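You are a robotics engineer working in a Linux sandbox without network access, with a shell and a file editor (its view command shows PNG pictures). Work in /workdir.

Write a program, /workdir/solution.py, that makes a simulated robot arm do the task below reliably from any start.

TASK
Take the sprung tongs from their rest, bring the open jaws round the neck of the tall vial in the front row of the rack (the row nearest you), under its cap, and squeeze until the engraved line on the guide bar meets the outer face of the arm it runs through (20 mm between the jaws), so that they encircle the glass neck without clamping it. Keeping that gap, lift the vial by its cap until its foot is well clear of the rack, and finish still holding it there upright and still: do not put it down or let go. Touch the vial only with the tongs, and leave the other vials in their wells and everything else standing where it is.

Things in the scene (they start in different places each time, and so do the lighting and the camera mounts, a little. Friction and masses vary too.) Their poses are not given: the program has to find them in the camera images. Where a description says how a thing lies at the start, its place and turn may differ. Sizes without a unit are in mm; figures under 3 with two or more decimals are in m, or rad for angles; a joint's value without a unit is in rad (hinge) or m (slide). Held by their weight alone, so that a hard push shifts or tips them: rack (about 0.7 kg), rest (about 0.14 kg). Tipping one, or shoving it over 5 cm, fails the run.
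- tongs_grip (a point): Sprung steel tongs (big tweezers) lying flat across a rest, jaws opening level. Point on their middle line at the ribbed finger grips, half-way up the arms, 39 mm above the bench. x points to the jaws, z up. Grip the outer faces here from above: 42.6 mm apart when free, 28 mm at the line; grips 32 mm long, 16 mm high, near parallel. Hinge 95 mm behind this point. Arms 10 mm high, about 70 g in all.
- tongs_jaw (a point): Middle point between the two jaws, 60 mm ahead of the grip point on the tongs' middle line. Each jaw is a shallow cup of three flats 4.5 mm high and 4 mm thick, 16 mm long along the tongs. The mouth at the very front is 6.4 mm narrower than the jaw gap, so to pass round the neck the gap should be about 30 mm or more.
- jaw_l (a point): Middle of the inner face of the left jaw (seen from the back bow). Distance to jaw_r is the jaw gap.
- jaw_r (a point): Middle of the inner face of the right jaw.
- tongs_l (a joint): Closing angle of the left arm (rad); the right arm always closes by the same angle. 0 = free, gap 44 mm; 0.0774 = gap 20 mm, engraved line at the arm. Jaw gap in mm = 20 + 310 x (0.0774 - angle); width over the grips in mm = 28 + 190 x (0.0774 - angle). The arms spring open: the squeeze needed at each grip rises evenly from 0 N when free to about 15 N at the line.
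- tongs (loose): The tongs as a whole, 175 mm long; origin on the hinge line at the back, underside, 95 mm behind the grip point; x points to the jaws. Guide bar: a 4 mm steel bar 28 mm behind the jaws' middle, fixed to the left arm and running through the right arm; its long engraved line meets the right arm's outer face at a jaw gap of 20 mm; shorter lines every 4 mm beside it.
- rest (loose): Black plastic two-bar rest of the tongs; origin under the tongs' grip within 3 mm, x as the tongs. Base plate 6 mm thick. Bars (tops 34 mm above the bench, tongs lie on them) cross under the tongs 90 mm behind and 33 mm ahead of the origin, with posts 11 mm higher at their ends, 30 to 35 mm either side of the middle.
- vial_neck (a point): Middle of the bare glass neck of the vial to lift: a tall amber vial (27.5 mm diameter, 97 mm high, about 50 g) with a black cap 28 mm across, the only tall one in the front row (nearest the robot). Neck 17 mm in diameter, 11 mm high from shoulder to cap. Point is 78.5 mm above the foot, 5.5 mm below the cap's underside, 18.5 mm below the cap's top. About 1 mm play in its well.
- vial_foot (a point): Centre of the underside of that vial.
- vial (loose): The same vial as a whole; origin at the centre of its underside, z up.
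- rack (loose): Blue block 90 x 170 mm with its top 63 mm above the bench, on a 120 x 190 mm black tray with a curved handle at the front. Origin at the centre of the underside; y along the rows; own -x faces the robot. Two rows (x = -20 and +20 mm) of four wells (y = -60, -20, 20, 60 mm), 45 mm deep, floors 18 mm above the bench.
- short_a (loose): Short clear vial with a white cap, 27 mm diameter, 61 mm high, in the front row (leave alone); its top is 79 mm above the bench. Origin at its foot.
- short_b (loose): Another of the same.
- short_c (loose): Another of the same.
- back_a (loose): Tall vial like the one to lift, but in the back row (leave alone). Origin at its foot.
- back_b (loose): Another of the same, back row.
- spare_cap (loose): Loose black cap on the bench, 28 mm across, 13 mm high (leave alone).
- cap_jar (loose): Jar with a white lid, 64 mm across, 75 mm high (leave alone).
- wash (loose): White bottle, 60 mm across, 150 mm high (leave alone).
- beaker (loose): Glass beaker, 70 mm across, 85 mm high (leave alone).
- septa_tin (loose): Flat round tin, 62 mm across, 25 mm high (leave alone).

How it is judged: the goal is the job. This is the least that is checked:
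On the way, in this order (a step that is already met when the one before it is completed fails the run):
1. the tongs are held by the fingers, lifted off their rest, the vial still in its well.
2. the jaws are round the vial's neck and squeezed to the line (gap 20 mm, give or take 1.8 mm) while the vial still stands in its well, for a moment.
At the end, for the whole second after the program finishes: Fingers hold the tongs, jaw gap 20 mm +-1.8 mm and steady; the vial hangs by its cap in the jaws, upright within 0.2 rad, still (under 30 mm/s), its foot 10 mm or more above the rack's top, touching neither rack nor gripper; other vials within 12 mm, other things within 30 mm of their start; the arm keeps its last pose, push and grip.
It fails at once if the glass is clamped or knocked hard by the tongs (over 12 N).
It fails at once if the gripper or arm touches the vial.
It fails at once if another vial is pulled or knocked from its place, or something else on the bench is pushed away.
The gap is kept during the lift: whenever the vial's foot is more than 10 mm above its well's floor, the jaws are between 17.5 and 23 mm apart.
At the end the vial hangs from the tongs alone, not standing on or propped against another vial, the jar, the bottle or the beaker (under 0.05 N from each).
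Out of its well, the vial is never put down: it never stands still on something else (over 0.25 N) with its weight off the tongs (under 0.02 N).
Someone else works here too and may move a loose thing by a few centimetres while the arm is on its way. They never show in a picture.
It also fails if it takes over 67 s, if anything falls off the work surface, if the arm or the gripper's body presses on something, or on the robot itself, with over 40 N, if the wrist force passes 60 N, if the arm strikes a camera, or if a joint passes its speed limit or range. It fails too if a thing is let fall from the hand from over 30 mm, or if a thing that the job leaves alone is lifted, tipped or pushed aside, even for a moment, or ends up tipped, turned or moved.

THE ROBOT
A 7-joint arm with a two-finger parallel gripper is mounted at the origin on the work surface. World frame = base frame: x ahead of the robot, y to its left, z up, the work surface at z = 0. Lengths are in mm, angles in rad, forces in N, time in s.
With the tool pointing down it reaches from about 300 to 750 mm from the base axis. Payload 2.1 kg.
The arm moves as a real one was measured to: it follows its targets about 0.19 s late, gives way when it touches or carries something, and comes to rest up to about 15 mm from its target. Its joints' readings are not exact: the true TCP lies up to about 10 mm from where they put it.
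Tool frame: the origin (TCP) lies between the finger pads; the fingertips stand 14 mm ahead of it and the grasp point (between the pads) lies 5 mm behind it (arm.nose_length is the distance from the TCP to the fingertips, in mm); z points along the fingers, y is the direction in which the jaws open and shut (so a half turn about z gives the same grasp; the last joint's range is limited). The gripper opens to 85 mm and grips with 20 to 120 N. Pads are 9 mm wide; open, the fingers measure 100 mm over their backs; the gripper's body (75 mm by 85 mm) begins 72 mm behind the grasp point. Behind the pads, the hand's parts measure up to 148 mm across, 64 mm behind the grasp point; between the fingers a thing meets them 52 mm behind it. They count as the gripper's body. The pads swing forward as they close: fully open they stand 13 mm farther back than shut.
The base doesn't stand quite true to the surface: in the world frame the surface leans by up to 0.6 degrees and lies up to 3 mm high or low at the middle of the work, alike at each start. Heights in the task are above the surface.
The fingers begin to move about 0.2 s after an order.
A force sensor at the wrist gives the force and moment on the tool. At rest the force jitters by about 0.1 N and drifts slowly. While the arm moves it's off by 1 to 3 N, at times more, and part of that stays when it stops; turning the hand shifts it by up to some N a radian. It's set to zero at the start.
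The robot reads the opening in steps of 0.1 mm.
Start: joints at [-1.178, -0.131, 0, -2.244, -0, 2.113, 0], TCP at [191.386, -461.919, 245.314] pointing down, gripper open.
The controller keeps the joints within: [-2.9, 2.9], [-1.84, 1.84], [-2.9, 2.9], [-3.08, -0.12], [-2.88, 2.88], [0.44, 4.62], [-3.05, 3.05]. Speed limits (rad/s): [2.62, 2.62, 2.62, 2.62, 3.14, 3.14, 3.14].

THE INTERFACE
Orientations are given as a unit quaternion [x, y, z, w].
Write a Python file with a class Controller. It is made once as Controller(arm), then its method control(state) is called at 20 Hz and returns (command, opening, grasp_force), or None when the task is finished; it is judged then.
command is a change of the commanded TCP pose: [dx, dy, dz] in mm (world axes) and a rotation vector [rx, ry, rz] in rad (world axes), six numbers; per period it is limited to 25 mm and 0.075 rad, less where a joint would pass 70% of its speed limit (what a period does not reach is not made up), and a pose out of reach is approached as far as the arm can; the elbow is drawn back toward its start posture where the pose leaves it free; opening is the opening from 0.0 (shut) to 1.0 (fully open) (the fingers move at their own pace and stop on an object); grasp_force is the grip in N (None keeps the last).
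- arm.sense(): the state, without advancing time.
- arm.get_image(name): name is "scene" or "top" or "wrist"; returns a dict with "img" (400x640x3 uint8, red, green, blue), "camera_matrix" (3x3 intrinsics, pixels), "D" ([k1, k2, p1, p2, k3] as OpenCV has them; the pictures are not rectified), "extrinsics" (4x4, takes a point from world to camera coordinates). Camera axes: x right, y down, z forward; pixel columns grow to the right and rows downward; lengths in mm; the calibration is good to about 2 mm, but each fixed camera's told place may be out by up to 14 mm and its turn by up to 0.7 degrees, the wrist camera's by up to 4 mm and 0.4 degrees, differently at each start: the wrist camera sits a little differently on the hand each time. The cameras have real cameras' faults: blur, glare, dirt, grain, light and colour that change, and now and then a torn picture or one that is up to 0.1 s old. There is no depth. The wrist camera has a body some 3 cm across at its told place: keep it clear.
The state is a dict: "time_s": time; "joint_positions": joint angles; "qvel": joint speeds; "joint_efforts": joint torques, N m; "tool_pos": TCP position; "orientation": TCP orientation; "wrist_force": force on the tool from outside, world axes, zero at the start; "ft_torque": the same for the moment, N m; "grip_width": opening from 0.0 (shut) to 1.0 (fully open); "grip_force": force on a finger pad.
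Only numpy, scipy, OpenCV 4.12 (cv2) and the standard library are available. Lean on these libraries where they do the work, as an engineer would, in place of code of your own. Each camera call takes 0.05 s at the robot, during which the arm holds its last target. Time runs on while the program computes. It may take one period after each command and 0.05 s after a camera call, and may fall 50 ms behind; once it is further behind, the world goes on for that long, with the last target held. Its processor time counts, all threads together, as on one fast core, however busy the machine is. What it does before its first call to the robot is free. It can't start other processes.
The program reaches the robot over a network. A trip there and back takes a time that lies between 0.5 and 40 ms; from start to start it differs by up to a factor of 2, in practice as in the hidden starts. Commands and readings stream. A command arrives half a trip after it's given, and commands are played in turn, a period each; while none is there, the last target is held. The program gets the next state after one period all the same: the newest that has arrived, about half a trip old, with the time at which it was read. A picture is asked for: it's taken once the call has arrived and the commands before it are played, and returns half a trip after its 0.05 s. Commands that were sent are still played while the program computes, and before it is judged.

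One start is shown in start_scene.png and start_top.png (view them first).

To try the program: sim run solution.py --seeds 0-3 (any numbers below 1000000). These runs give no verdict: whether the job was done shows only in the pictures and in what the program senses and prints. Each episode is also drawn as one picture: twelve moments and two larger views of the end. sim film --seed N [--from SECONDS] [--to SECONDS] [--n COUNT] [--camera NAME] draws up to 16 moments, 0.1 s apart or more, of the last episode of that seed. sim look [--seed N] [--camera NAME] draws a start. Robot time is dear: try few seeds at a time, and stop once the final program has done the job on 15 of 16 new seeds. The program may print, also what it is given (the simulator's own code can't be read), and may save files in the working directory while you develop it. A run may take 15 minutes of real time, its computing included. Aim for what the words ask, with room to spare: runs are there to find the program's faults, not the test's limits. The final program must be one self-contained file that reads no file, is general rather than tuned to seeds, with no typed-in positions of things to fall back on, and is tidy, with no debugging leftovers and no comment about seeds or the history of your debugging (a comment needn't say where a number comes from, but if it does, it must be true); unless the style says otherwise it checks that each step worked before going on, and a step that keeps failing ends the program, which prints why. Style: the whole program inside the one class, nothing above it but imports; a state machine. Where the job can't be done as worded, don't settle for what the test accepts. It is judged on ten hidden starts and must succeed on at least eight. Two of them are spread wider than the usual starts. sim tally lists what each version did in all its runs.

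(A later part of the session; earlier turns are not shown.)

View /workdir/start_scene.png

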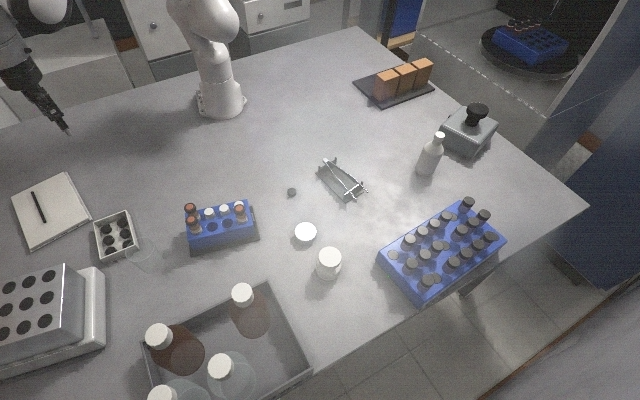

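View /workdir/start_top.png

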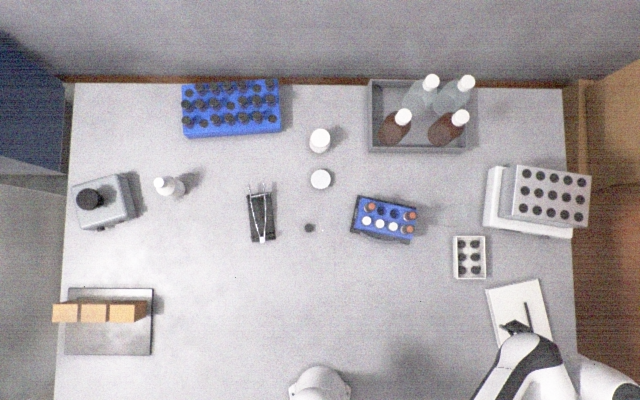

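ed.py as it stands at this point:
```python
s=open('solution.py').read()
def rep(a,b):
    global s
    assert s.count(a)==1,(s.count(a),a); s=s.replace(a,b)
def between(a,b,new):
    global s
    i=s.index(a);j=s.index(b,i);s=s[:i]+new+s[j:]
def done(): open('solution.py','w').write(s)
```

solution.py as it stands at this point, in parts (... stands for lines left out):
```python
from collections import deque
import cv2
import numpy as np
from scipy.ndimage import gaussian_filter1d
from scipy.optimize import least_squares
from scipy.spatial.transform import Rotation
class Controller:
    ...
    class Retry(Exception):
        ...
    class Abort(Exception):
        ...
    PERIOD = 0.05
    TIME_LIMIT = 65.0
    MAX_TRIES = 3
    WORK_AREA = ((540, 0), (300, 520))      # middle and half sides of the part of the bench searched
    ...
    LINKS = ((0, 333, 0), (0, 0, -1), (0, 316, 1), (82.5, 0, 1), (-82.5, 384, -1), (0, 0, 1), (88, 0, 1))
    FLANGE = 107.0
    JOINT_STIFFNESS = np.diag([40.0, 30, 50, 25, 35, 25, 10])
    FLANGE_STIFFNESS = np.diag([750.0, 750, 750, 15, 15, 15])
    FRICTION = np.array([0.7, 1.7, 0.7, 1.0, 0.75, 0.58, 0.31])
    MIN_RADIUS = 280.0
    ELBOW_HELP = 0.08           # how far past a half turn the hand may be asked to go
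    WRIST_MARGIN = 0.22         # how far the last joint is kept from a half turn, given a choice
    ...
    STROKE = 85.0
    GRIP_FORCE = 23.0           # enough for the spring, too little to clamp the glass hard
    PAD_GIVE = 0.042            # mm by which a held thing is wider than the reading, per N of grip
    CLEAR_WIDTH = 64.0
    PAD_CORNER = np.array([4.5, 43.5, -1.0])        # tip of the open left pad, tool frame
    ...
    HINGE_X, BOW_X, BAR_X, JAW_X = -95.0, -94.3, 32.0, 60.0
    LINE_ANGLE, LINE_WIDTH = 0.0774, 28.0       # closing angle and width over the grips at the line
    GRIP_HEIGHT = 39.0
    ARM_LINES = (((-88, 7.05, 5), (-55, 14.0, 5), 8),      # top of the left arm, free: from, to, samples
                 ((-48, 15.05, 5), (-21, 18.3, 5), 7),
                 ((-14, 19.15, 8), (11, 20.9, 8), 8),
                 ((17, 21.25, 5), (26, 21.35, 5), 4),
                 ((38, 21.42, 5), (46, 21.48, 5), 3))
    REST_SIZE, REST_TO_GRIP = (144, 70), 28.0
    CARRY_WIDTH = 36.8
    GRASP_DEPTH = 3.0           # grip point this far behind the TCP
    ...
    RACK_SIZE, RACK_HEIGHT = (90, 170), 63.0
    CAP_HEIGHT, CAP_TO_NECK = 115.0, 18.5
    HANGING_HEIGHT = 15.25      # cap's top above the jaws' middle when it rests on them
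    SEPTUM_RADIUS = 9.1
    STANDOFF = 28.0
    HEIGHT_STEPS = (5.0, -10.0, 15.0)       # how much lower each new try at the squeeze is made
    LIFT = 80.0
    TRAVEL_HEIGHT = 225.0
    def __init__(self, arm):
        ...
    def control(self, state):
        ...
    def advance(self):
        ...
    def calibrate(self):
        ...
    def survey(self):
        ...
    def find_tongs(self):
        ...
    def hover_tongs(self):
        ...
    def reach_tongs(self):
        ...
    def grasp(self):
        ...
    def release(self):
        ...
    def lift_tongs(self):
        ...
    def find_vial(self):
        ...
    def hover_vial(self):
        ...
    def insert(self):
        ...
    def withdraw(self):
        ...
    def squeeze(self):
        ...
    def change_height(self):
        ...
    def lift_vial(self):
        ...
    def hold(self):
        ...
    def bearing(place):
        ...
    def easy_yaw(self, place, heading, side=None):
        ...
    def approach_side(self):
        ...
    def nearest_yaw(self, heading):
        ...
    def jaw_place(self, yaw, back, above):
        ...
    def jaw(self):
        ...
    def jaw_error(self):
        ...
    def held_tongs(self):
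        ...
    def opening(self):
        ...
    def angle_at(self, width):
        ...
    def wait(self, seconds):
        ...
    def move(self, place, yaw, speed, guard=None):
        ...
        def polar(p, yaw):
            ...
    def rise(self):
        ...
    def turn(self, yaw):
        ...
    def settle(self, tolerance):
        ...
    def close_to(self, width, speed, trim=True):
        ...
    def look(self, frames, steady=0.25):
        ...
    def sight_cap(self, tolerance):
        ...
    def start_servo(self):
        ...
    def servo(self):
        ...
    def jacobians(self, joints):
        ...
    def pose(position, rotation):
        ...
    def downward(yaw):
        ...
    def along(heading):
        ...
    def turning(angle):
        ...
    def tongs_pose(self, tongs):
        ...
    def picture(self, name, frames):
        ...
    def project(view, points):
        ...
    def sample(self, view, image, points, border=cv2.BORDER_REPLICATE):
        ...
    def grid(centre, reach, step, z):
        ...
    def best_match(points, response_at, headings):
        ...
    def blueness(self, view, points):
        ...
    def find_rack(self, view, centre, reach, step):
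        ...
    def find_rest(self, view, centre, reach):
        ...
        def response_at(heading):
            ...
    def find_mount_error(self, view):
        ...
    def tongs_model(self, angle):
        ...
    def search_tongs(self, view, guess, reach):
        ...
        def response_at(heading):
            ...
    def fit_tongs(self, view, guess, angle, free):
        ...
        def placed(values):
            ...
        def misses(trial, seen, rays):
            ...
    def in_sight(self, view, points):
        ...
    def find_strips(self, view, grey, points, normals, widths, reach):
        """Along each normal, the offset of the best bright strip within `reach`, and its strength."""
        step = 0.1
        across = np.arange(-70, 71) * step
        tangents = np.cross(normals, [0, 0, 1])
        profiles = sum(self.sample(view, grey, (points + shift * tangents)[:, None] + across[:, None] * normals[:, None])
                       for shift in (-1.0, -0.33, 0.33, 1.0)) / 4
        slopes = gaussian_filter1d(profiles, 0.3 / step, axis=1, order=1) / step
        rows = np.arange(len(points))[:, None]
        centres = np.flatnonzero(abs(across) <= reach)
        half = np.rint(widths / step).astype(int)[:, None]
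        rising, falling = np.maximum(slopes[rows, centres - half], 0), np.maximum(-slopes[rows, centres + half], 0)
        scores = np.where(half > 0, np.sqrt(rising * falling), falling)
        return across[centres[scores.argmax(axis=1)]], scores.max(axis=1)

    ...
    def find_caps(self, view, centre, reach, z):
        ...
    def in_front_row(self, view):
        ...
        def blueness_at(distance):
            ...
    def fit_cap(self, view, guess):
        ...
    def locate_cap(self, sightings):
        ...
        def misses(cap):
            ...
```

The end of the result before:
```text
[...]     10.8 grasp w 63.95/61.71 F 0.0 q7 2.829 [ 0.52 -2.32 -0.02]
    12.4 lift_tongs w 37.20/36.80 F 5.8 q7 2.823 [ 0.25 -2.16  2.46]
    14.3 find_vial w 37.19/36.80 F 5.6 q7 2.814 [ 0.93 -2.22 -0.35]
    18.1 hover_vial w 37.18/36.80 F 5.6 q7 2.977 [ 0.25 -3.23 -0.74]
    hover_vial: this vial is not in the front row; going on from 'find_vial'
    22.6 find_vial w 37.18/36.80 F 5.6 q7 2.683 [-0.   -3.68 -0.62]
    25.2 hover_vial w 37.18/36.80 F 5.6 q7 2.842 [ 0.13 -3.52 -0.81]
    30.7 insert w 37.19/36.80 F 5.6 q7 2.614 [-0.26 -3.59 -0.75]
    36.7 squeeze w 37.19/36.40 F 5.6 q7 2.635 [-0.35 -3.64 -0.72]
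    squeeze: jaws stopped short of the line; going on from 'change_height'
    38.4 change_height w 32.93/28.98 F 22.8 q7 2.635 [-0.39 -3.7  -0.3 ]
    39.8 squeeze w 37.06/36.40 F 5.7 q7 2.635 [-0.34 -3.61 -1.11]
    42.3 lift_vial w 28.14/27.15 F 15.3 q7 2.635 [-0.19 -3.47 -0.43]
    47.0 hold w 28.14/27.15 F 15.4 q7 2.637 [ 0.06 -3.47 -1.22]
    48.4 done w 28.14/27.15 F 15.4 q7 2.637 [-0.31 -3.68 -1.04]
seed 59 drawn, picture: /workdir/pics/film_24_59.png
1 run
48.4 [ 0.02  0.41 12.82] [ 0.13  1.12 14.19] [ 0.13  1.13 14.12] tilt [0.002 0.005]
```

```bash
cd /workdir; sed -n 1,420p solution.py; awk 'length>120{print FILENAME": "FNR}' solution.py; grep -n debug solution.py
```

```text
from collections import deque

import cv2
import numpy as np
from scipy.ndimage import gaussian_filter1d
from scipy.optimize import least_squares
from scipy.spatial.transform import Rotation


class Controller:
    """Picks up the tongs, closes them round the neck of the tall front vial and lifts it.

    A state machine: each state is a generator that yields once per control period and returns
    the name of the next state. The hand is turned so that the wrist camera looks down on the
    jaws; tongs and vial are both measured with that camera, so its mounting error cancels.
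    Lengths are in mm. A "heading" is the direction in which the tongs point.
    """

    class Retry(Exception):
        """A step did not work: go on from the state named, unless it has failed too often."""

    class Abort(Exception):
        """The job cannot go on."""

    PERIOD = 0.05
    TIME_LIMIT = 65.0
    MAX_TRIES = 3
    WORK_AREA = ((540, 0), (300, 520))      # middle and half sides of the part of the bench searched

    # Arm: link geometry (a, d, twist in quarter turns), stiffness and joint friction (SI units).
    LINKS = ((0, 333, 0), (0, 0, -1), (0, 316, 1), (82.5, 0, 1), (-82.5, 384, -1), (0, 0, 1), (88, 0, 1))
    FLANGE = 107.0
    JOINT_STIFFNESS = np.diag([40.0, 30, 50, 25, 35, 25, 10])
    FLANGE_STIFFNESS = np.diag([750.0, 750, 750, 15, 15, 15])
    FRICTION = np.array([0.7, 1.7, 0.7, 1.0, 0.75, 0.58, 0.31])
    MIN_RADIUS = 280.0
    ELBOW_HELP = 0.08           # how far past a half turn the hand may be asked to go
    WRIST_MARGIN = 0.22         # how far the last joint is kept from a half turn, given a choice

    # Gripper.
    STROKE = 85.0
    GRIP_FORCE = 23.0           # enough for the spring, too little to clamp the glass hard
    PAD_GIVE = 0.042            # mm by which a held thing is wider than the reading, per N of grip
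    CLEAR_WIDTH = 64.0
    PAD_CORNER = np.array([4.5, 43.5, -1.0])        # tip of the open left pad, tool frame

    # Tongs, in their own frame: origin at the grip point, x to the jaws.
    HINGE_X, BOW_X, BAR_X, JAW_X = -95.0, -94.3, 32.0, 60.0
    LINE_ANGLE, LINE_WIDTH = 0.0774, 28.0       # closing angle and width over the grips at the line
    GRIP_HEIGHT = 39.0
    ARM_LINES = (((-88, 7.05, 5), (-55, 14.0, 5), 8),      # top of the left arm, free: from, to, samples
                 ((-48, 15.05, 5), (-21, 18.3, 5), 7),
                 ((-14, 19.15, 8), (11, 20.9, 8), 8),
                 ((17, 21.25, 5), (26, 21.35, 5), 4),
                 ((38, 21.42, 5), (46, 21.48, 5), 3))
    REST_SIZE, REST_TO_GRIP = (144, 70), 28.0
    CARRY_WIDTH = 36.8
    GRASP_DEPTH = 3.0           # grip point this far behind the TCP

    # Rack and vial.
    RACK_SIZE, RACK_HEIGHT = (90, 170), 63.0
    CAP_HEIGHT, CAP_TO_NECK = 115.0, 18.5
    HANGING_HEIGHT = 15.25      # cap's top above the jaws' middle when it rests on them
    SEPTUM_RADIUS = 9.1
    STANDOFF = 28.0
    HEIGHT_STEPS = (5.0, -10.0, 15.0)       # how much lower each new try at the squeeze is made
    LIFT = 80.0
    TRAVEL_HEIGHT = 225.0

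    def __init__(self, arm):
        self.arm = arm
        self.state, self.step = "calibrate", None
        self.tries = {}
        self.width = self.STROKE
        self.ref = None                 # wanted TCP position and tool yaw
        self.frozen = False
        self.hand_in_camera, self.mount_error = None, np.zeros(3)
        self.view = self.rack = self.tongs = self.held = self.cap = None
        self.sightings = []

    # ------------------------------------------------------------------ state machine

    def control(self, state):
        self.now = state
        self.tool = self.pose(state["tool_pos"], Rotation.from_quat(state["orientation"]))
        if self.ref is None:
            self.start_servo()
        try:
            self.advance()
        except self.Abort as why:
            print(f"stopped in state '{self.state}': {why}")
            return None
        if self.state == "done":
            return None
        return self.servo(), self.width / self.STROKE, self.GRIP_FORCE

    def advance(self):
        """Runs the states until one of them wants a control period to pass."""
        if self.now["time_s"] > self.TIME_LIMIT:
            raise self.Abort("out of time")
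        while self.state != "done":
            self.step = self.step or getattr(self, self.state)()
            try:
                return next(self.step)
            except StopIteration as end:
                following = end.value
            except self.Retry as fault:
                why, following = fault.args
                self.tries[self.state] = self.tries.get(self.state, 0) + 1
                if self.tries[self.state] > self.MAX_TRIES:
                    raise self.Abort(why)
                print(f"{self.state}: {why}; going on from '{following}'")
            self.state, self.step = following, None

    # ------------------------------------------------------------------ states

    def calibrate(self):
        """Before the arm moves: finds where the wrist camera really sits on the hand."""
        self.hand_in_camera = self.arm.get_image("wrist")["extrinsics"] @ self.tool
        self.mount_error = self.find_mount_error(self.picture("wrist", 3))
        yield
        return "survey"

    def survey(self):
        """Finds rack and tongs roughly from above."""
        view = self.picture("top", 3)
        self.rack = self.find_rack(view, *self.WORK_AREA, 4.0)
        rest = None if self.rack is None else self.find_rest(view, *self.WORK_AREA)
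        yield
        if rest is None:
            raise self.Retry("rack or rest not seen", "survey")
        self.tongs = np.r_[rest[:2] + self.REST_TO_GRIP * self.along(rest[2])[:2], self.GRIP_HEIGHT, rest[2]]
        return "find_tongs"

    def find_tongs(self):
        """Looks at the tongs from travel height."""
        self.width = self.CLEAR_WIDTH
        yield from self.rise()
        place = np.r_[self.tongs[:2], self.TRAVEL_HEIGHT]
        yield from self.move(place, self.easy_yaw(place, self.tongs[3]), 330)
        view = yield from self.look(2, steady=0.8)
        found = self.search_tongs(view, self.tongs, 90)
        if found is None:
            raise self.Retry("tongs not seen", "find_tongs")
        self.tongs = found
        return "hover_tongs"

    def hover_tongs(self):
        """Comes down over the tongs in two steps and measures them closely."""
        side = np.sign(self.ref[3])
        if side * (self.bearing(self.tongs) - self.tongs[3]) < -self.ELBOW_HELP:
            raise self.Retry("the wrist must go round the other way", "find_tongs")
        for back, above in ((30, 85), (10, 45)):
            place = self.tongs[:3] - back * self.along(self.tongs[3]) + [0, 0, above]
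            yield from self.move(place, self.easy_yaw(place, self.tongs[3], side), 3 * above / 2)
            if above < 50:
                yield from self.turn(self.nearest_yaw(self.tongs[3]))
            view = yield from self.look(3)
            found = self.search_tongs(view, self.tongs, 50)
            found = None if found is None else self.fit_tongs(view, found, 0.0, "xyzh")
            if found is None:
                raise self.Retry("tongs lost", "find_tongs")
            moved = np.linalg.norm(found[:2] - self.tongs[:2])
            self.tongs = found[:4]
            if moved > 12:
                raise self.Retry("tongs moved", "hover_tongs")
        return "reach_tongs"

    def reach_tongs(self):
        """Lowers the open fingers on either side of the grips."""
        grip = self.tongs[:3] - [0, 0, self.GRASP_DEPTH]
        yaw = self.nearest_yaw(self.tongs[3])
        yield from self.move(grip + [0, 0, 30], yaw, 60)
        blocked = yield from self.move(grip, yaw, 35, guard=6.0)
        if blocked:
            raise self.Retry("fingers blocked on the way down", "release")
        yield from self.settle(0.8)
        view = yield from self.look(2)
        found = self.fit_tongs(view, self.tongs, 0.0, "xyh")
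        if found is None or np.linalg.norm(found[:2] - self.tongs[:2]) > 3:
            raise self.Retry("tongs not between the fingers", "release")
        self.tongs = found[:4]
        return "grasp"

    def grasp(self):
        """Squeezes the tongs a little and notes how they sit in the hand."""
        yield from self.close_to(self.CLEAR_WIDTH - 16, 50, trim=False)
        self.frozen = True          # the pads swing forward as they close: let the arm give way
        yield from self.close_to(self.CARRY_WIDTH, 20, trim=False)
        yield from self.wait(0.2)
        view = yield from self.look(3)
        found = self.fit_tongs(view, self.tongs, self.angle_at(self.opening()), "xyha")
        if found is None or self.now["grip_force"] < 2:
            raise self.Retry("tongs not gripped", "release")
        self.held = np.linalg.inv(self.tool) @ self.tongs_pose(found)
        return "lift_tongs"

    def release(self):
        """Lets go of the tongs on their rest and backs off for another try."""
        yield from self.close_to(self.CLEAR_WIDTH, 60)
        yield from self.move(self.ref[:3] + [0, 0, 60], self.ref[3], 60)
        return "hover_tongs"

    def lift_tongs(self):
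        """Lifts the tongs off their rest and checks that they came along."""
        down = self.ref.copy()
        yield from self.move(down[:3] + [0, 0, 35], down[3], 35)
        view = yield from self.look(2)
        expected = self.held_tongs()
        found = self.fit_tongs(view, expected, self.angle_at(self.opening()), "xyha")
        if found is None or np.linalg.norm(found[:2] - expected[:2]) > 2.5:
            yield from self.move(down[:3], down[3], 35, guard=6.0)
            raise self.Retry("tongs slipped", "release")
        return "find_vial"

    def find_vial(self):
        """Looks at the whole rack, from where the tongs do not hide it, and picks the front tall vial."""
        yield from self.rise()
        place = np.r_[self.rack[:2], self.TRAVEL_HEIGHT + 35] + self.turning(self.rack[2]) @ [-65, 100, 0]
        yield from self.move(place, self.easy_yaw(place, self.rack[2], self.approach_side()), 330)
        view = yield from self.look(2, steady=0.8)
        rack = self.find_rack(view, self.rack[:2], (170, 200), 2.0)
        if rack is None:
            raise self.Retry("rack not seen", "find_vial")
        self.rack = rack
        for cap in self.find_caps(view, rack[:2], 90, self.CAP_HEIGHT):
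            x, y, _ = self.turning(-rack[2]) @ (cap - np.r_[rack[:2], 0])
            if -36 < x < -4 and abs(y) < 80:
                self.cap = cap
                return "hover_vial"
        raise self.Retry("no tall vial seen in the front row", "find_vial")

    def hover_vial(self):
        """Comes down in front of the vial, measuring its cap from several places."""
        yaw = self.easy_yaw(self.cap - 70 * self.along(self.rack[2]), self.rack[2], np.sign(self.ref[3]))
        self.sightings = []
        for back, above, speed in ((-20, 60, 170), (36, 35, 110), (self.STANDOFF, 0, 60)):
            blocked = yield from self.move(self.jaw_place(yaw, back, above), yaw, speed, guard=8.0)
            if blocked:
                raise self.Retry("touched something", "find_vial")
            if not (yield from self.sight_cap(6 if self.sightings else 15)):
                raise self.Retry("vial lost or moved", "find_vial")
            if back > 0 and not self.in_front_row(self.view):
                raise self.Retry("this vial is not in the front row", "find_vial")
        return "insert"

    def insert(self):
        """Slides the open jaws round the neck."""
        yaw = self.ref[3]
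        for back in (self.STANDOFF - 6, 0):
            blocked = yield from self.move(self.jaw_place(yaw, back, 0), yaw, 14, guard=3.0)
            yield from self.settle(0.5)
            if blocked or not (yield from self.sight_cap(3)):
                raise self.Retry("vial touched or moved", "withdraw")
        for _ in range(2):
            if np.linalg.norm(self.jaw_error()) < 1.1:
                break
            yield from self.move(self.jaw_place(yaw, 0, 0), yaw, 10)
            yield from self.settle(0.5)
            yield from self.sight_cap(3)
        if np.linalg.norm(self.jaw_error()) > 2:
            raise self.Retry("jaws not centred on the neck", "withdraw")
        return "squeeze"

    def withdraw(self):
        """Opens the jaws and backs them away from the vial for another try."""
        yield from self.close_to(self.CARRY_WIDTH, 15)
        back = self.STANDOFF * self.along(self.ref[3] + np.pi)
        yield from self.move(self.ref[:3] - back, self.ref[3], 30)
        return "find_vial"

    def squeeze(self):
        """Closes the jaws to the line."""
        yield from self.close_to(self.LINE_WIDTH, 8)
        if abs(self.opening() - self.LINE_WIDTH) > 0.6:
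            raise self.Retry("jaws stopped short of the line", "change_height")
        yield from self.wait(0.5)
        return "lift_vial"

    def change_height(self):
        """The jaws met the cap or the shoulder, so they sit higher or lower in the hand than
        measured: opens them and moves to another height."""
        yield from self.close_to(self.CARRY_WIDTH, 20, trim=False)
        yield from self.wait(0.3)
        self.held[2, 3] -= self.HEIGHT_STEPS[self.tries["squeeze"] - 1]
        if (yield from self.move(self.jaw_place(self.ref[3], 0, 0), self.ref[3], 14, guard=3.0)):
            raise self.Abort("the jaws are caught on the vial")
        yield from self.settle(0.5)
        return "squeeze"

    def lift_vial(self):
        """Draws the vial straight up out of its well."""
        start = self.ref.copy()
        for height, speed in ((8, 10), (self.LIFT, 20)):
            if (yield from self.move(start[:3] + [0, 0, height], start[3], speed, guard=6.0)):
                raise self.Abort("the vial is stuck in its well")
        return "hold"

    def hold(self):
        """Checks that the vial hangs still in the jaws, with the gap kept."""
        places = []
        for _ in range(2):
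            yield from self.wait(0.2)
            view = yield from self.look(3)
            expected = self.jaw() + [0, 0, self.HANGING_HEIGHT]
            sighting = self.fit_cap(view, expected)
            if sighting is None:
                raise self.Retry("the vial is not seen in the jaws", "hold")
            eye, ray, size = sighting
            if abs(eye[2] - self.SEPTUM_RADIUS / size - expected[2]) > 8:
                raise self.Retry("the vial does not hang in the jaws", "hold")
            places.append(eye + ray * (eye[2] - expected[2]) - expected)
        if np.linalg.norm(places[1] - places[0]) > 0.5:
            raise self.Retry("the vial swings", "hold")
        if abs(self.opening() - self.LINE_WIDTH) > 0.6:
            raise self.Abort("the gap was not kept")
        return "done"

    # ------------------------------------------------------------------ planning

    @staticmethod
    def bearing(place):
        return np.arctan2(place[1], place[0])

    def easy_yaw(self, place, heading, side=None):
        """The tool yaw nearest to a heading that keeps the last joint clear of its stop. The joint
        needs about half a turn; `side` says which way round, by default the shorter."""
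        bearing = self.bearing(place)
        side = side or (1 if bearing > heading else -1)
        return bearing + side * (np.pi - max(side * (bearing - heading), self.WRIST_MARGIN))

    def approach_side(self):
        """Which way round the wrist meets the rack: as it is now, unless that is too much aslant."""
        side = np.sign(self.ref[3])
        place = self.rack - 80 * self.along(self.rack[2])
        slant = self.easy_yaw(place, self.rack[2], side) - self.nearest_yaw(self.rack[2])
        return side if abs(slant) < 0.33 else -side

    def nearest_yaw(self, heading):
        return heading + np.sign(self.ref[3]) * np.pi

    def jaw_place(self, yaw, back, above):
        """The TCP position that puts the jaws `back` short of the neck and `above` it."""
        jaw = self.downward(yaw).apply((self.held @ [self.JAW_X, 0, 0, 1])[:3])
        return self.cap + [0, 0, above - self.CAP_TO_NECK] - back * self.along(yaw + np.pi) - jaw

    def jaw(self):
        return (self.tool @ self.held @ [self.JAW_X, 0, 0, 1])[:3]

    def jaw_error(self):
        return self.jaw() - (self.cap - [0, 0, self.CAP_TO_NECK])

    def held_tongs(self):
        pose = self.tool @ self.held
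        return np.r_[pose[:3, 3], np.arctan2(pose[1, 0], pose[0, 0])]

    def opening(self):
        """The width between the pads' faces."""
        return self.now["grip_width"] * self.STROKE + self.PAD_GIVE * self.now["grip_force"]

    def angle_at(self, width):
        return self.LINE_ANGLE - (width - self.LINE_WIDTH) / (-2 * self.HINGE_X)

    # ------------------------------------------------------------------ actions

    def wait(self, seconds):
        for _ in range(round(seconds / self.PERIOD)):
            yield

    def move(self, place, yaw, speed, guard=None):
        """Moves smoothly, swinging about the base. Returns True if a force over `guard` stopped it."""
        def polar(p, yaw):
            return np.array([np.hypot(p[0], p[1]), self.bearing(p), p[2], yaw])

        start, goal = polar(self.ref, self.ref[3]), polar(place, yaw)
        goal[0] = max(goal[0], self.MIN_RADIUS)
        change = goal - start
        length = np.linalg.norm([change[0], change[1] * (start[0] + goal[0]) / 2, change[2]])
        cruise = max(length / speed, abs(change[3]) / 1.3, abs(change[3] - change[1]) / 1.6)
        steps = max(2, int(np.ceil(cruise / self.PERIOD)))
        ramp = int(np.clip(speed / 20, 4, 14))
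        shares = np.cumsum(np.convolve(np.ones(steps), np.ones(ramp))) / (steps * ramp)
        calm = self.now["wrist_force"].copy()
        for share in shares:
            radius, bearing, z, turn = start + share * change
            self.ref = np.array([radius * np.cos(bearing), radius * np.sin(bearing), z, turn])
            yield
            if guard and np.linalg.norm(self.now["wrist_force"] - calm) > guard:
                self.ref[:3] = self.tool[:3, 3]
                return True
        return False

    def rise(self):
        if self.ref[2] < self.TRAVEL_HEIGHT - 45:
            yield from self.move(np.r_[self.ref[:2], self.TRAVEL_HEIGHT - 40], self.ref[3], 200)

    def turn(self, yaw):
        """Turns slowly on the spot: near the last joint's stop the elbow has to swing out."""
        for value in np.linspace(self.ref[3], yaw, 2 + int(abs(yaw - self.ref[3]) / 0.01))[1:]:
            self.ref[3] = value
            yield

    def settle(self, tolerance):
        """Waits, for a limited time, until the TCP has reached the wanted position."""
        for _ in range(25):
            if np.linalg.norm(self.ref[:3] - self.tool[:3, 3]) < tolerance:
                return
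            yield

    def close_to(self, width, speed, trim=True):
        """Moves the fingers to a width, then trims the order until the reading agrees."""
        steps = 1 + int(abs(width - self.width) / (speed * self.PERIOD))
        for self.width in np.linspace(self.width, width, steps + 1)[1:]:
            yield
        for _ in range(3 if trim else 0):
            yield from self.wait(0.45)
            miss = self.opening() - width
            if not 0.15 < abs(miss) < 1.5:
                return
            self.width -= miss
solution.py: 723
```

```bash
cd /workdir; python3 - <<'E'
from ed import *
rep("place = self.rack - 80 * self.along(self.rack[2])","place = self.rack[:2] - 80 * self.along(self.rack[2])[:2]")
rep('''        for self.width in np.linspace(self.width, width, steps + 1)[1:]:
''','''        for value in np.linspace(self.width, width, steps + 1)[1:]:
            self.width = value
''')
rep('''        profiles = sum(self.sample(view, grey, (points + shift * tangents)[:, None] + across[:, None] * normals[:, None])
                       for shift in (-1.0, -0.33, 0.33, 1.0)) / 4
''','''        lines = points[:, None] + across[:, None] * normals[:, None]
        profiles = np.mean([self.sample(view, grey, lines + shift * tangents[:, None])
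                            for shift in (-1.0, -0.33, 0.33, 1.0)], axis=0)
''')
rep('''    MIN_RADIUS = 280.0\n''','''    MIN_RADIUS = 280.0          # nearest the TCP is brought to the base axis\n''')
rep('''    def rise(self):
''','''    def rise(self):
        """Goes straight up, if need be, to clear everything on the bench."""
''')
rep('''        return "done"
''','''        print("the vial hangs in the tongs")
        return "done"
''')
rep('''        self.ref = None                 # wanted TCP position and tool yaw
        self.frozen = False
''','''        self.now = self.tool = None     # latest robot state, and tool pose
        self.ref = None                 # wanted TCP position and tool yaw
        self.frozen = False             # whether the servo leaves the arm's target alone
''')
rep('''        self.view = self.rack = self.tongs = self.held = self.cap = None
''','''        self.view = None                # latest wrist view
        self.rack = None                # x, y, heading
        self.tongs = None               # x, y, z, heading of the grip point on the rest
        self.held = None                # pose of the tongs in the tool frame
        self.cap = None                 # top centre of the cap of the vial to lift
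''')
done()
E
sed -n '425,$p' solution.py; sim run solution.py --seeds 200-207
```

```text
            miss = self.opening() - width
            if not 0.15 < abs(miss) < 1.5:
                return
            self.width -= miss

    def look(self, frames, steady=0.25):
        """Lets the arm come to rest and returns a wrist view."""
        yield from self.wait(0.2)
        self.frozen = True
        recent = deque(maxlen=4)
        for _ in range(18):
            yield
            recent.append(self.tool[:3] @ [0, 0, 100, 1])
            if len(recent) == 4 and np.ptp(recent, axis=0).max() < steady:
                break
        self.frozen = False
        self.view = self.picture("wrist", frames)
        return self.view

    def sight_cap(self, tolerance):
        """Measures the cap again. Returns False if it is not within `tolerance` of where it was."""
        view = yield from self.look(3)
        near = [cap for cap in self.find_caps(view, self.cap[:2], 30, self.cap[2])
                if np.linalg.norm(cap - self.cap) < tolerance]
        sighting = self.fit_cap(view, near[0]) if near else None
        if sighting is None:
            return False
        self.sightings.append(sighting)
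        self.cap = self.locate_cap(self.sightings)
        return True

    # ------------------------------------------------------------------ servo

    def start_servo(self):
        self.ref = np.r_[self.tool[:3, 3], np.arctan2(self.tool[1, 0], self.tool[0, 0])]
        self.past = deque([self.ref.copy()] * 4, maxlen=4)
        self.expected = self.ref.copy()
        self.bias = np.zeros(6)
        self.sent = (self.ref[:3].copy(), self.downward(self.ref[3]))

    def servo(self):
        """The command that makes the arm follow `ref` in spite of its lag and joint friction."""
        velocity = (self.ref - self.past[-1]) / self.PERIOD
        self.past.append(self.ref.copy())
        self.expected += 0.4 * (self.past[0] - self.expected)
        if self.frozen:
            return np.zeros(6)
        tilt = self.downward(self.expected[3]) * Rotation.from_quat(self.now["orientation"]).inv()
        error = np.r_[(self.expected[:3] - self.tool[:3, 3]) / 1000, tilt.as_rotvec()]
        twist = np.r_[velocity[:3] / 1000, 0, 0, velocity[3]]
        lead = self.ref - self.expected
        gentle = np.exp(-(np.linalg.norm(lead[:3]) / 14) ** 2 - (lead[3] / 0.04) ** 2)

        at_tcp, at_flange = self.jacobians(self.now["joint_positions"])
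        stiffness = self.JOINT_STIFFNESS + at_flange.T @ self.FLANGE_STIFFNESS @ at_flange
        rates = np.linalg.pinv(at_tcp) @ (twist + 4.0 * gentle * error)
        push = at_tcp @ np.linalg.solve(stiffness, 0.85 * self.FRICTION * np.tanh(rates / 0.006))
        limit = np.array([0.025] * 3 + [0.06] * 3)
        self.bias = np.clip(self.bias + 1.2 * self.PERIOD * gentle * error, -limit, limit)
        offset = push + self.bias + 0.3 * gentle * error

        place = self.ref[:3] + 1000 * offset[:3]
        facing = Rotation.from_rotvec(offset[3:]) * self.downward(self.ref[3])
        shift, spin = place - self.sent[0], (facing * self.sent[1].inv()).as_rotvec()
        shift *= min(1.0, 24.0 / (np.linalg.norm(shift) + 1e-9))
        spin *= min(1.0, 0.073 / (np.linalg.norm(spin) + 1e-9))
        self.sent = (self.sent[0] + shift, Rotation.from_rotvec(spin) * self.sent[1])
        return np.r_[shift, spin]

    def jacobians(self, joints):
        """Jacobians (m, rad) at the TCP and at the flange."""
        frame, origins, axes = np.eye(4), [], []
        for (a, d, twist), q in zip(self.LINKS, joints):
            ct, st, c, s = 1 - abs(twist), twist, np.cos(q), np.sin(q)
            frame = frame @ [[c, -s, 0, a], [s * ct, c * ct, -st, -d * st], [s * st, c * st, ct, d * ct], [0, 0, 0, 1]]
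            origins.append(frame[:3, 3])
            axes.append(frame[:3, 2])
        points = (self.tool[:3, 3], origins[-1] + self.FLANGE * axes[-1])
        return [np.hstack([np.cross(axes, (p - origins) / 1000), axes]).T for p in points]

    # ------------------------------------------------------------------ geometry

    @staticmethod
    def pose(position, rotation):
        pose = np.eye(4)
        pose[:3, :3], pose[:3, 3] = rotation.as_matrix(), position
        return pose

    @staticmethod
    def downward(yaw):
        return Rotation.from_euler("xyz", [np.pi, 0, yaw])

    @staticmethod
    def along(heading):
        return np.array([np.cos(heading), np.sin(heading), 0.0])

    @staticmethod
    def turning(angle):
        c, s = np.cos(angle), np.sin(angle)
        return np.array([[c, -s, 0], [s, c, 0], [0, 0, 1]])

    def tongs_pose(self, tongs):
        return self.pose(tongs[:3], Rotation.from_euler("z", tongs[3]))

    # ------------------------------------------------------------------ pictures

    def picture(self, name, frames):
        """A view of a still scene: the median of a few frames, against grain and torn pictures."""
        shots = [self.arm.get_image(name) for _ in range(frames)]
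        stack = [shot["img"].astype(np.float32) for shot in shots]
        if frames == 3:
            image = sum(stack) - np.maximum.reduce(stack) - np.minimum.reduce(stack)
        else:
            image = sum(stack) / frames
        to_world = np.linalg.inv(shots[frames // 2]["extrinsics"])
        if name == "wrist":
            self.tool = to_world @ self.hand_in_camera      # where the hand was as the picture was taken
            to_world[:3, 3] += self.tool[:3, :3] @ self.mount_error
        return {"img": image, "K": np.asarray(shots[-1]["camera_matrix"]), "D": np.asarray(shots[-1]["D"]),
                "to_world": to_world, "to_camera": np.linalg.inv(to_world)}

    @staticmethod
    def project(view, points):
        """Pixels of world points (cv2.projectPoints is too slow for whole grids)."""
        local = points @ view["to_camera"][:3, :3].T + view["to_camera"][:3, 3]
        x, y = local[..., 0] / local[..., 2], local[..., 1] / local[..., 2]
        k1, k2, p1, p2, k3 = view["D"]
        r2 = np.minimum(x * x + y * y, 1.5)
        radial = 1 + r2 * (k1 + r2 * (k2 + r2 * k3))
        u = x * radial + 2 * p1 * x * y + p2 * (r2 + 2 * x * x)
        v = y * radial + p1 * (r2 + 2 * y * y) + 2 * p2 * x * y
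        K = view["K"]
        return np.stack([K[0, 0] * u + K[0, 2], K[1, 1] * v + K[1, 2]], axis=-1)

    def sample(self, view, image, points, border=cv2.BORDER_REPLICATE):
        """Image values at a 2-D array of world points."""
        pixels = self.project(view, points).astype(np.float32)
        return cv2.remap(image, pixels, None, cv2.INTER_LINEAR, borderMode=border)

    @staticmethod
    def grid(centre, reach, step, z):
        """A level grid of world points; rows run along x and columns along y."""
        nx, ny = (int(r / step) for r in reach)
        x, y = np.mgrid[-nx:nx + 1, -ny:ny + 1] * step
        return np.dstack([centre[0] + x, centre[1] + y, np.full(x.shape, z)])

    @staticmethod
    def best_match(points, response_at, headings):
        """The (x, y, heading) on a grid at which a response is greatest, and that response."""
        best, top = None, -np.inf
        for heading in headings:
            _, score, _, (column, row) = cv2.minMaxLoc(response_at(heading))
            if score > top:
                best, top = np.r_[points[row, column, :2], heading], score
        return best, top

    def blueness(self, view, points):
        red, _, blue = cv2.split(self.sample(view, view["img"], points, cv2.BORDER_CONSTANT))
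        return (blue - red) / (blue + red + 10)

    def find_rack(self, view, centre, reach, step):
        """(x, y, heading) of the blue patch that has the block's size, or None."""
        points = self.grid(centre, reach, step, self.RACK_HEIGHT)
        blue = cv2.GaussianBlur(self.blueness(view, points), (0, 0), 0.8)
        blue -= np.median(blue)
        best, least = None, 40.0
        for share in (0.15, 0.25, 0.35, 0.5, 0.65):
            mask = (blue > share * np.percentile(blue, 99)).astype(np.uint8)
            mask = cv2.morphologyEx(mask, cv2.MORPH_CLOSE, np.ones((int(14 / step),) * 2))
            for outline in cv2.findContours(mask, cv2.RETR_EXTERNAL, cv2.CHAIN_APPROX_SIMPLE)[0]:
                columns, rows = outline[:, 0].T
                if rows.max() == len(points) - 1:       # cut off by the far edge: may be any size
                    continue
                corners = cv2.boxPoints(cv2.minAreaRect(points[rows, columns, :2].astype(np.float32)))
                sides = sorted((corners[1] - corners[0], corners[2] - corners[1]), key=np.linalg.norm)
                misfit = np.linalg.norm(np.linalg.norm(sides, axis=1) + step - self.RACK_SIZE)
                if misfit < least:
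                    short = sides[0] if sides[0][0] > 0 else -sides[0]
                    best, least = np.r_[corners.mean(axis=0), np.arctan2(short[1], short[0])], misfit
        return best

    def find_rest(self, view, centre, reach):
        """(x, y, heading) of the middle of the rest, a dark rectangle with bare bench round it, or None."""
        step, rim, margin = 4.0, 22.0, 26
        points = self.grid(centre, reach, step, 10.0)
        value = cv2.GaussianBlur(self.sample(view, view["img"], points).max(axis=2), (0, 0), 0.6)
        bench = cv2.medianBlur(value.astype(np.uint8), 61).astype(np.float32) + 1
        without_tongs = cv2.morphologyEx(value, cv2.MORPH_OPEN, np.ones((3, 3)))
        dark = np.clip(1 - without_tongs / bench, -0.4, 0.4) / 0.4
        steel = np.minimum((value - without_tongs) / bench, 0.2) / 0.2
        dark += np.maximum(dark, 0) * (2 * steel - 0.3)         # a shadow has no bright lines in it
        dark[np.linalg.norm(points[..., :2] - self.rack[:2], axis=2) < 100] = 0
        busy = np.minimum(abs(1 - value / bench), 0.4) / 0.4
        local = self.grid((0, 0), (margin * step,) * 2, step, 0)
        inner = (slice(margin, -margin),) * 2

        def response_at(heading):
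            beyond = (abs(local @ self.turning(heading))[..., :2] - np.divide(self.REST_SIZE, 2)).max(axis=2)
            box = np.clip(0.5 - beyond / step, 0, 1)
            ring = np.clip(0.5 - (beyond - rim) / step, 0, 1) - box
            return (cv2.filter2D(dark, -1, box / box.sum()) - cv2.filter2D(busy, -1, ring / ring.sum()))[inner]

        rest, score = self.best_match(points[inner], response_at, np.arange(-1.4, 1.41, 0.07))
        return rest if score > 0.1 else None

    def find_mount_error(self, view):
        """The wrist camera's offset from its told place (tool frame), from the left pad's outline."""
        x, y, z = self.PAD_CORNER
        tip = np.linspace([-x + 1, y, z], [x - 1, y, z], 12)
        side = np.linspace([x, y, z - 2], [x, y, z - 24], 18)
        outward = np.array([[0, -0.5, 0]] * len(tip) + [[0.5, 0, 0]] * len(side))
        shifts = self.grid((0, 0), (7, 7), 0.25, 0).reshape(-1, 1, 3)
        grey = cv2.GaussianBlur(view["img"].mean(axis=2), (0, 0), 0.8)
        outer, inner = (self.sample(view, grey, (np.vstack([tip, side]) + sign * outward - shifts)
                                    @ self.tool[:3, :3].T + self.tool[:3, 3]) for sign in (1, -1))
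        score = np.sqrt(np.maximum(outer - inner, 0)).mean(axis=1)
        return shifts[score.argmax(), 0]

    # ------------------------------------------------------------------ tongs in a picture

    def tongs_model(self, angle):
        """Points on the tops of arms, guide bar and back bow; their level normals; and the half
        width of the bright strip at each (0 at the bow, where there is only an edge)."""
        hinge = np.array([self.HINGE_X, 0, 0])
        points, normals = [], []
        for start, end, count in self.ARM_LINES:
            normal = np.cross([0, 0, 1], np.subtract(end, start))
            points += list(np.linspace(start, end, count))
            normals += [normal / np.linalg.norm(normal)] * count
        closing = self.turning(-angle).T
        points, normals = (np.array(points) - hinge) @ closing + hinge, np.array(normals) @ closing
        opening = self.turning(self.LINE_ANGLE - angle).T
        bar = (np.linspace([self.BAR_X, -19, 2], [self.BAR_X, 2, 2], 10) - hinge) @ opening + hinge
        bow = np.linspace([self.BOW_X, -2, 5], [self.BOW_X, 2, 5], 4)
        mirror = [1, -1, 1]
        return (np.vstack([points, points * mirror, bar, bow]),
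                np.vstack([normals, normals * mirror, [opening[0]] * len(bar), [[1, 0, 0]] * len(bow)]),
                np.repeat([1.5, 2.0, 0.0], [2 * len(points), len(bar), len(bow)]))

    def search_tongs(self, view, guess, reach):
        """(x, y, z, heading) of the free tongs within `reach` of a guess, or None."""
        step = 1.25
        points = self.grid(guess, (reach + 100, reach + 70), step, guess[2] + 5)
        grey = np.log(self.sample(view, view["img"], points).mean(axis=2) + 10)
        ridges = np.minimum(cv2.morphologyEx(cv2.GaussianBlur(grey, (0, 0), 0.8), cv2.MORPH_TOPHAT,
                                             np.ones((7, 7))), 0.5)
        model, normals, _ = self.tongs_model(0.0)
        half = int(100 / step)

        def response_at(heading):
            kernel = np.zeros((2 * half + 1,) * 2, np.float32)
            for offset, weight in ((0, 1), (4.5, -0.5), (-4.5, -0.5)):
                cells = np.rint((model + offset * normals) @ self.turning(heading).T / step).astype(int) + half
                np.add.at(kernel, (cells[:, 0], cells[:, 1]), weight / len(model))
            return cv2.filter2D(ridges, -1, kernel, borderType=cv2.BORDER_CONSTANT)

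        found, score = self.best_match(points, response_at, guess[3] + np.arange(-0.3, 0.31, 0.025))
        return np.r_[found[:2], guess[2], found[2]] if score > 0.08 else None

    def fit_tongs(self, view, guess, angle, free):
        """Refines (x, y, z, heading, closing angle) on the picture; `free` names which of "xyzha"
        may change. Returns None if too little of the tongs is seen there."""
        values = np.r_[guess[:4], angle]
        chosen = ["xyzha".index(letter) for letter in free]
        grey = view["img"].mean(axis=2)
        eye = view["to_world"][:3, 3]

        def placed(values):
            points, normals, widths = self.tongs_model(values[4])
            turn = self.turning(values[3]).T
            return points @ turn + values[:3], normals @ turn, widths

        def misses(trial, seen, rays):
            values[chosen] = trial
            points, normals, _ = placed(values)
            hits = eye + rays * ((points[:, 2] - eye[2]) / rays[:, 2])[:, None]
            return ((hits - points) * normals).sum(axis=1)[seen]

        for reach in (4.0, 1.5, 1.0):
            points, normals, widths = placed(values)
            offsets, strengths = self.find_strips(view, grey, points, normals, widths, reach)
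            seen = (strengths > max(0.3 * np.median(strengths), 2)) & self.in_sight(view, points)
            if seen.sum() < 15:
                return None
            rays = points + offsets[:, None] * normals - eye
            fit = least_squares(misses, values[chosen], args=(seen, rays), loss="cauchy", f_scale=reach / 5,
                                x_scale=np.array([1, 1, 1, 0.01, 0.01])[chosen], xtol=1e-5, ftol=1e-3)
            values[chosen] = fit.x
        good = (abs(fit.fun) < 0.4).sum()
        return values if good > 0.55 * self.in_sight(view, points).sum() else None

    def in_sight(self, view, points):
        """Which points are inside the picture and not hidden by the hand."""
        pixels = self.project(view, points)
        x, y, z = ((points - self.tool[:3, 3]) @ self.tool[:3, :3]).T
        eye = (view["to_world"][:3, 3] - self.tool[:3, 3]) @ self.tool[:3, :3]
        share = -eye[2] / (z - eye[2])
        x, y = eye[0] + share * (x - eye[0]), eye[1] + share * (y - eye[1])
        between = (abs(y) < self.opening() / 2 - 4) & (x < 25)
        return (pixels > 4).all(axis=1) & (pixels < [635, 395]).all(axis=1) & ((x < -6) | between)

    def find_strips(self, view, grey, points, normals, widths, reach):
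        """Along each normal, the offset of the best bright strip within `reach`, and its strength."""
        step = 0.1
        across = np.arange(-70, 71) * step
        tangents = np.cross(normals, [0, 0, 1])
        lines = points[:, None] + across[:, None] * normals[:, None]
        profiles = np.mean([self.sample(view, grey, lines + shift * tangents[:, None])
                            for shift in (-1.0, -0.33, 0.33, 1.0)], axis=0)
        slopes = gaussian_filter1d(profiles, 0.3 / step, axis=1, order=1) / step
        rows = np.arange(len(points))[:, None]
        centres = np.flatnonzero(abs(across) <= reach)
        half = np.rint(widths / step).astype(int)[:, None]
        rising, falling = np.maximum(slopes[rows, centres - half], 0), np.maximum(-slopes[rows, centres + half], 0)
        scores = np.where(half > 0, np.sqrt(rising * falling), falling)
        return across[centres[scores.argmax(axis=1)]], scores.max(axis=1)

    # ------------------------------------------------------------------ caps in a picture

    def find_caps(self, view, centre, reach, z):
        """Positions of the orange septa of tall vials within `reach` of a place, the clearest first."""
        points = self.grid(centre, (reach + 16,) * 2, 1.0, z)
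        red, green, blue = cv2.split(self.sample(view, view["img"], points, cv2.BORDER_CONSTANT))
        orange = np.maximum(red - (green + blue) / 2 - np.median(red - green), 0).astype(np.float32)
        radii = np.linalg.norm(self.grid((0, 0), (14, 14), 1.0, 0), axis=2)
        disc, ring = radii < self.SEPTUM_RADIUS, (radii > self.SEPTUM_RADIUS + 1) & (radii < 13.5)
        response = cv2.filter2D(orange, -1, (disc / disc.sum() - ring / ring.sum()).astype(np.float32))
        peaks = (response == cv2.dilate(response, np.ones((31, 31)))) & (response > max(0.4 * response.max(), 8))
        return list(points[peaks][np.argsort(-response[peaks])])

    def in_front_row(self, view):
        """Whether the block ends just in front of the vial, instead of running on under another row."""
        def blueness_at(distance):
            strip = self.grid((-distance, 0), (2, 50), 1.0, self.RACK_HEIGHT) @ self.turning(self.rack[2]).T
            return np.percentile(self.blueness(view, strip + np.r_[self.cap[:2], 0]), 85)

        return blueness_at(59) < 0.7 * blueness_at(20)

    def fit_cap(self, view, guess):
        """Fits a circle to a septum's edge. Returns (eye, ray to its centre, radius per mm of
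        height below the eye), or None if there is no such circle at the guess."""
        angles = np.linspace(0, 2 * np.pi, 72, endpoint=False)
        spokes = np.c_[np.cos(angles), np.sin(angles), 0 * angles]
        step = 0.05
        radii = self.SEPTUM_RADIUS + np.arange(-3, 3, step)
        centre = np.array(guess, float)
        red = np.ascontiguousarray(view["img"][..., 0])
        for _ in range(3):
            profiles = self.sample(view, red, centre + spokes[:, None] * radii[:, None])
            edges = radii[gaussian_filter1d(profiles, 0.4 / step, axis=1, order=1).argmin(axis=1)]
            fit = least_squares(lambda c: spokes[:, :2] @ c[:2] + c[2] - edges, [0, 0, np.median(edges)],
                                loss="cauchy", f_scale=0.15)
            centre[:2] += fit.x[:2]
        if (abs(fit.fun) < 0.35).mean() < 0.6:
            return None
        eye = view["to_world"][:3, 3]
        drop = eye[2] - centre[2]
        return eye, (centre - eye) / drop, fit.x[2] / drop

    def locate_cap(self, sightings):
        """The cap's top centre: its height from all sightings, its place from the last."""
        def misses(cap):
            return np.concatenate([np.r_[(eye + ray * (eye[2] - cap[2]) - cap)[:2] / 0.3,
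                                         (size * (eye[2] - cap[2]) - self.SEPTUM_RADIUS) / 0.08]
                                   for eye, ray, size in sightings])

        z = least_squares(misses, self.cap, loss="soft_l1").x[2]
        eye, ray, _ = sightings[-1]
        return eye + ray * (eye[2] - z)
seed 200: ran (40.94 s, 0.54 s of it while the program computed)
  peaks (forces smoothed over 0.04 s; joint_speed as a share of its limit): {'wrist_N': 2.26, 'joint_speed': 0.5}
  printed:
    the vial hangs in the tongs
seed 201: ran (43.27 s, 0.43 s of it while the program computed)
  peaks (forces smoothed over 0.04 s; joint_speed as a share of its limit): {'wrist_N': 1.96, 'joint_speed': 0.51}
  printed:
    the vial hangs in the tongs
seed 202: ran (39.43 s, 0.45 s of it while the program computed)
  peaks (forces smoothed over 0.04 s; joint_speed as a share of its limit): {'wrist_N': 3.7, 'joint_speed': 0.49}
  printed:
    the vial hangs in the tongs
seed 203: ran (40.73 s, 0.25 s of it while the program computed)
  peaks (forces smoothed over 0.04 s; joint_speed as a share of its limit): {'wrist_N': 1.98, 'joint_speed': 0.52}
  printed:
    the vial hangs in the tongs
seed 204: ran (38.63 s, 0.37 s of it while the program computed)
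  peaks (forces smoothed over 0.04 s; joint_speed as a share of its limit): {'wrist_N': 2.15, 'joint_speed': 0.33}
  printed:
    the vial hangs in the tongs
seed 205: ran (38.7 s, 0.5 s of it while the program computed)
  peaks (forces smoothed over 0.04 s; joint_speed as a share of its limit): {'wrist_N': 2.45, 'joint_speed': 0.32}
  printed:
    the vial hangs in the tongs
seed 206: ran (40.94 s, 0.47 s of it while the program computed)
  peaks (forces smoothed over 0.04 s; joint_speed as a share of its limit): {'wrist_N': 2.6, 'joint_speed': 0.51}
  printed:
    the vial hangs in the tongs
seed 207: ran (40.35 s, 0.47 s of it while the program computed)
  peaks (forces smoothed over 0.04 s; joint_speed as a share of its limit): {'wrist_N': 3.68, 'joint_speed': 0.33}
  printed:
    the vial hangs in the tongs
seed 200 drawn, picture: /workdir/pics/film_32_200.png
seed 201 drawn, picture: /workdir/pics/film_32_201.png
seed 202 drawn, picture: /workdir/pics/film_32_202.png
seed 203 drawn, picture: /workdir/pics/film_32_203.png
seed 204 drawn, picture: /workdir/pics/film_32_204.png
seed 205 drawn, picture: /workdir/pics/film_32_205.png
seed 206 drawn, picture: /workdir/pics/film_32_206.png
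seed 207 drawn, picture: /workdir/pics/film_32_207.png
8 run
```

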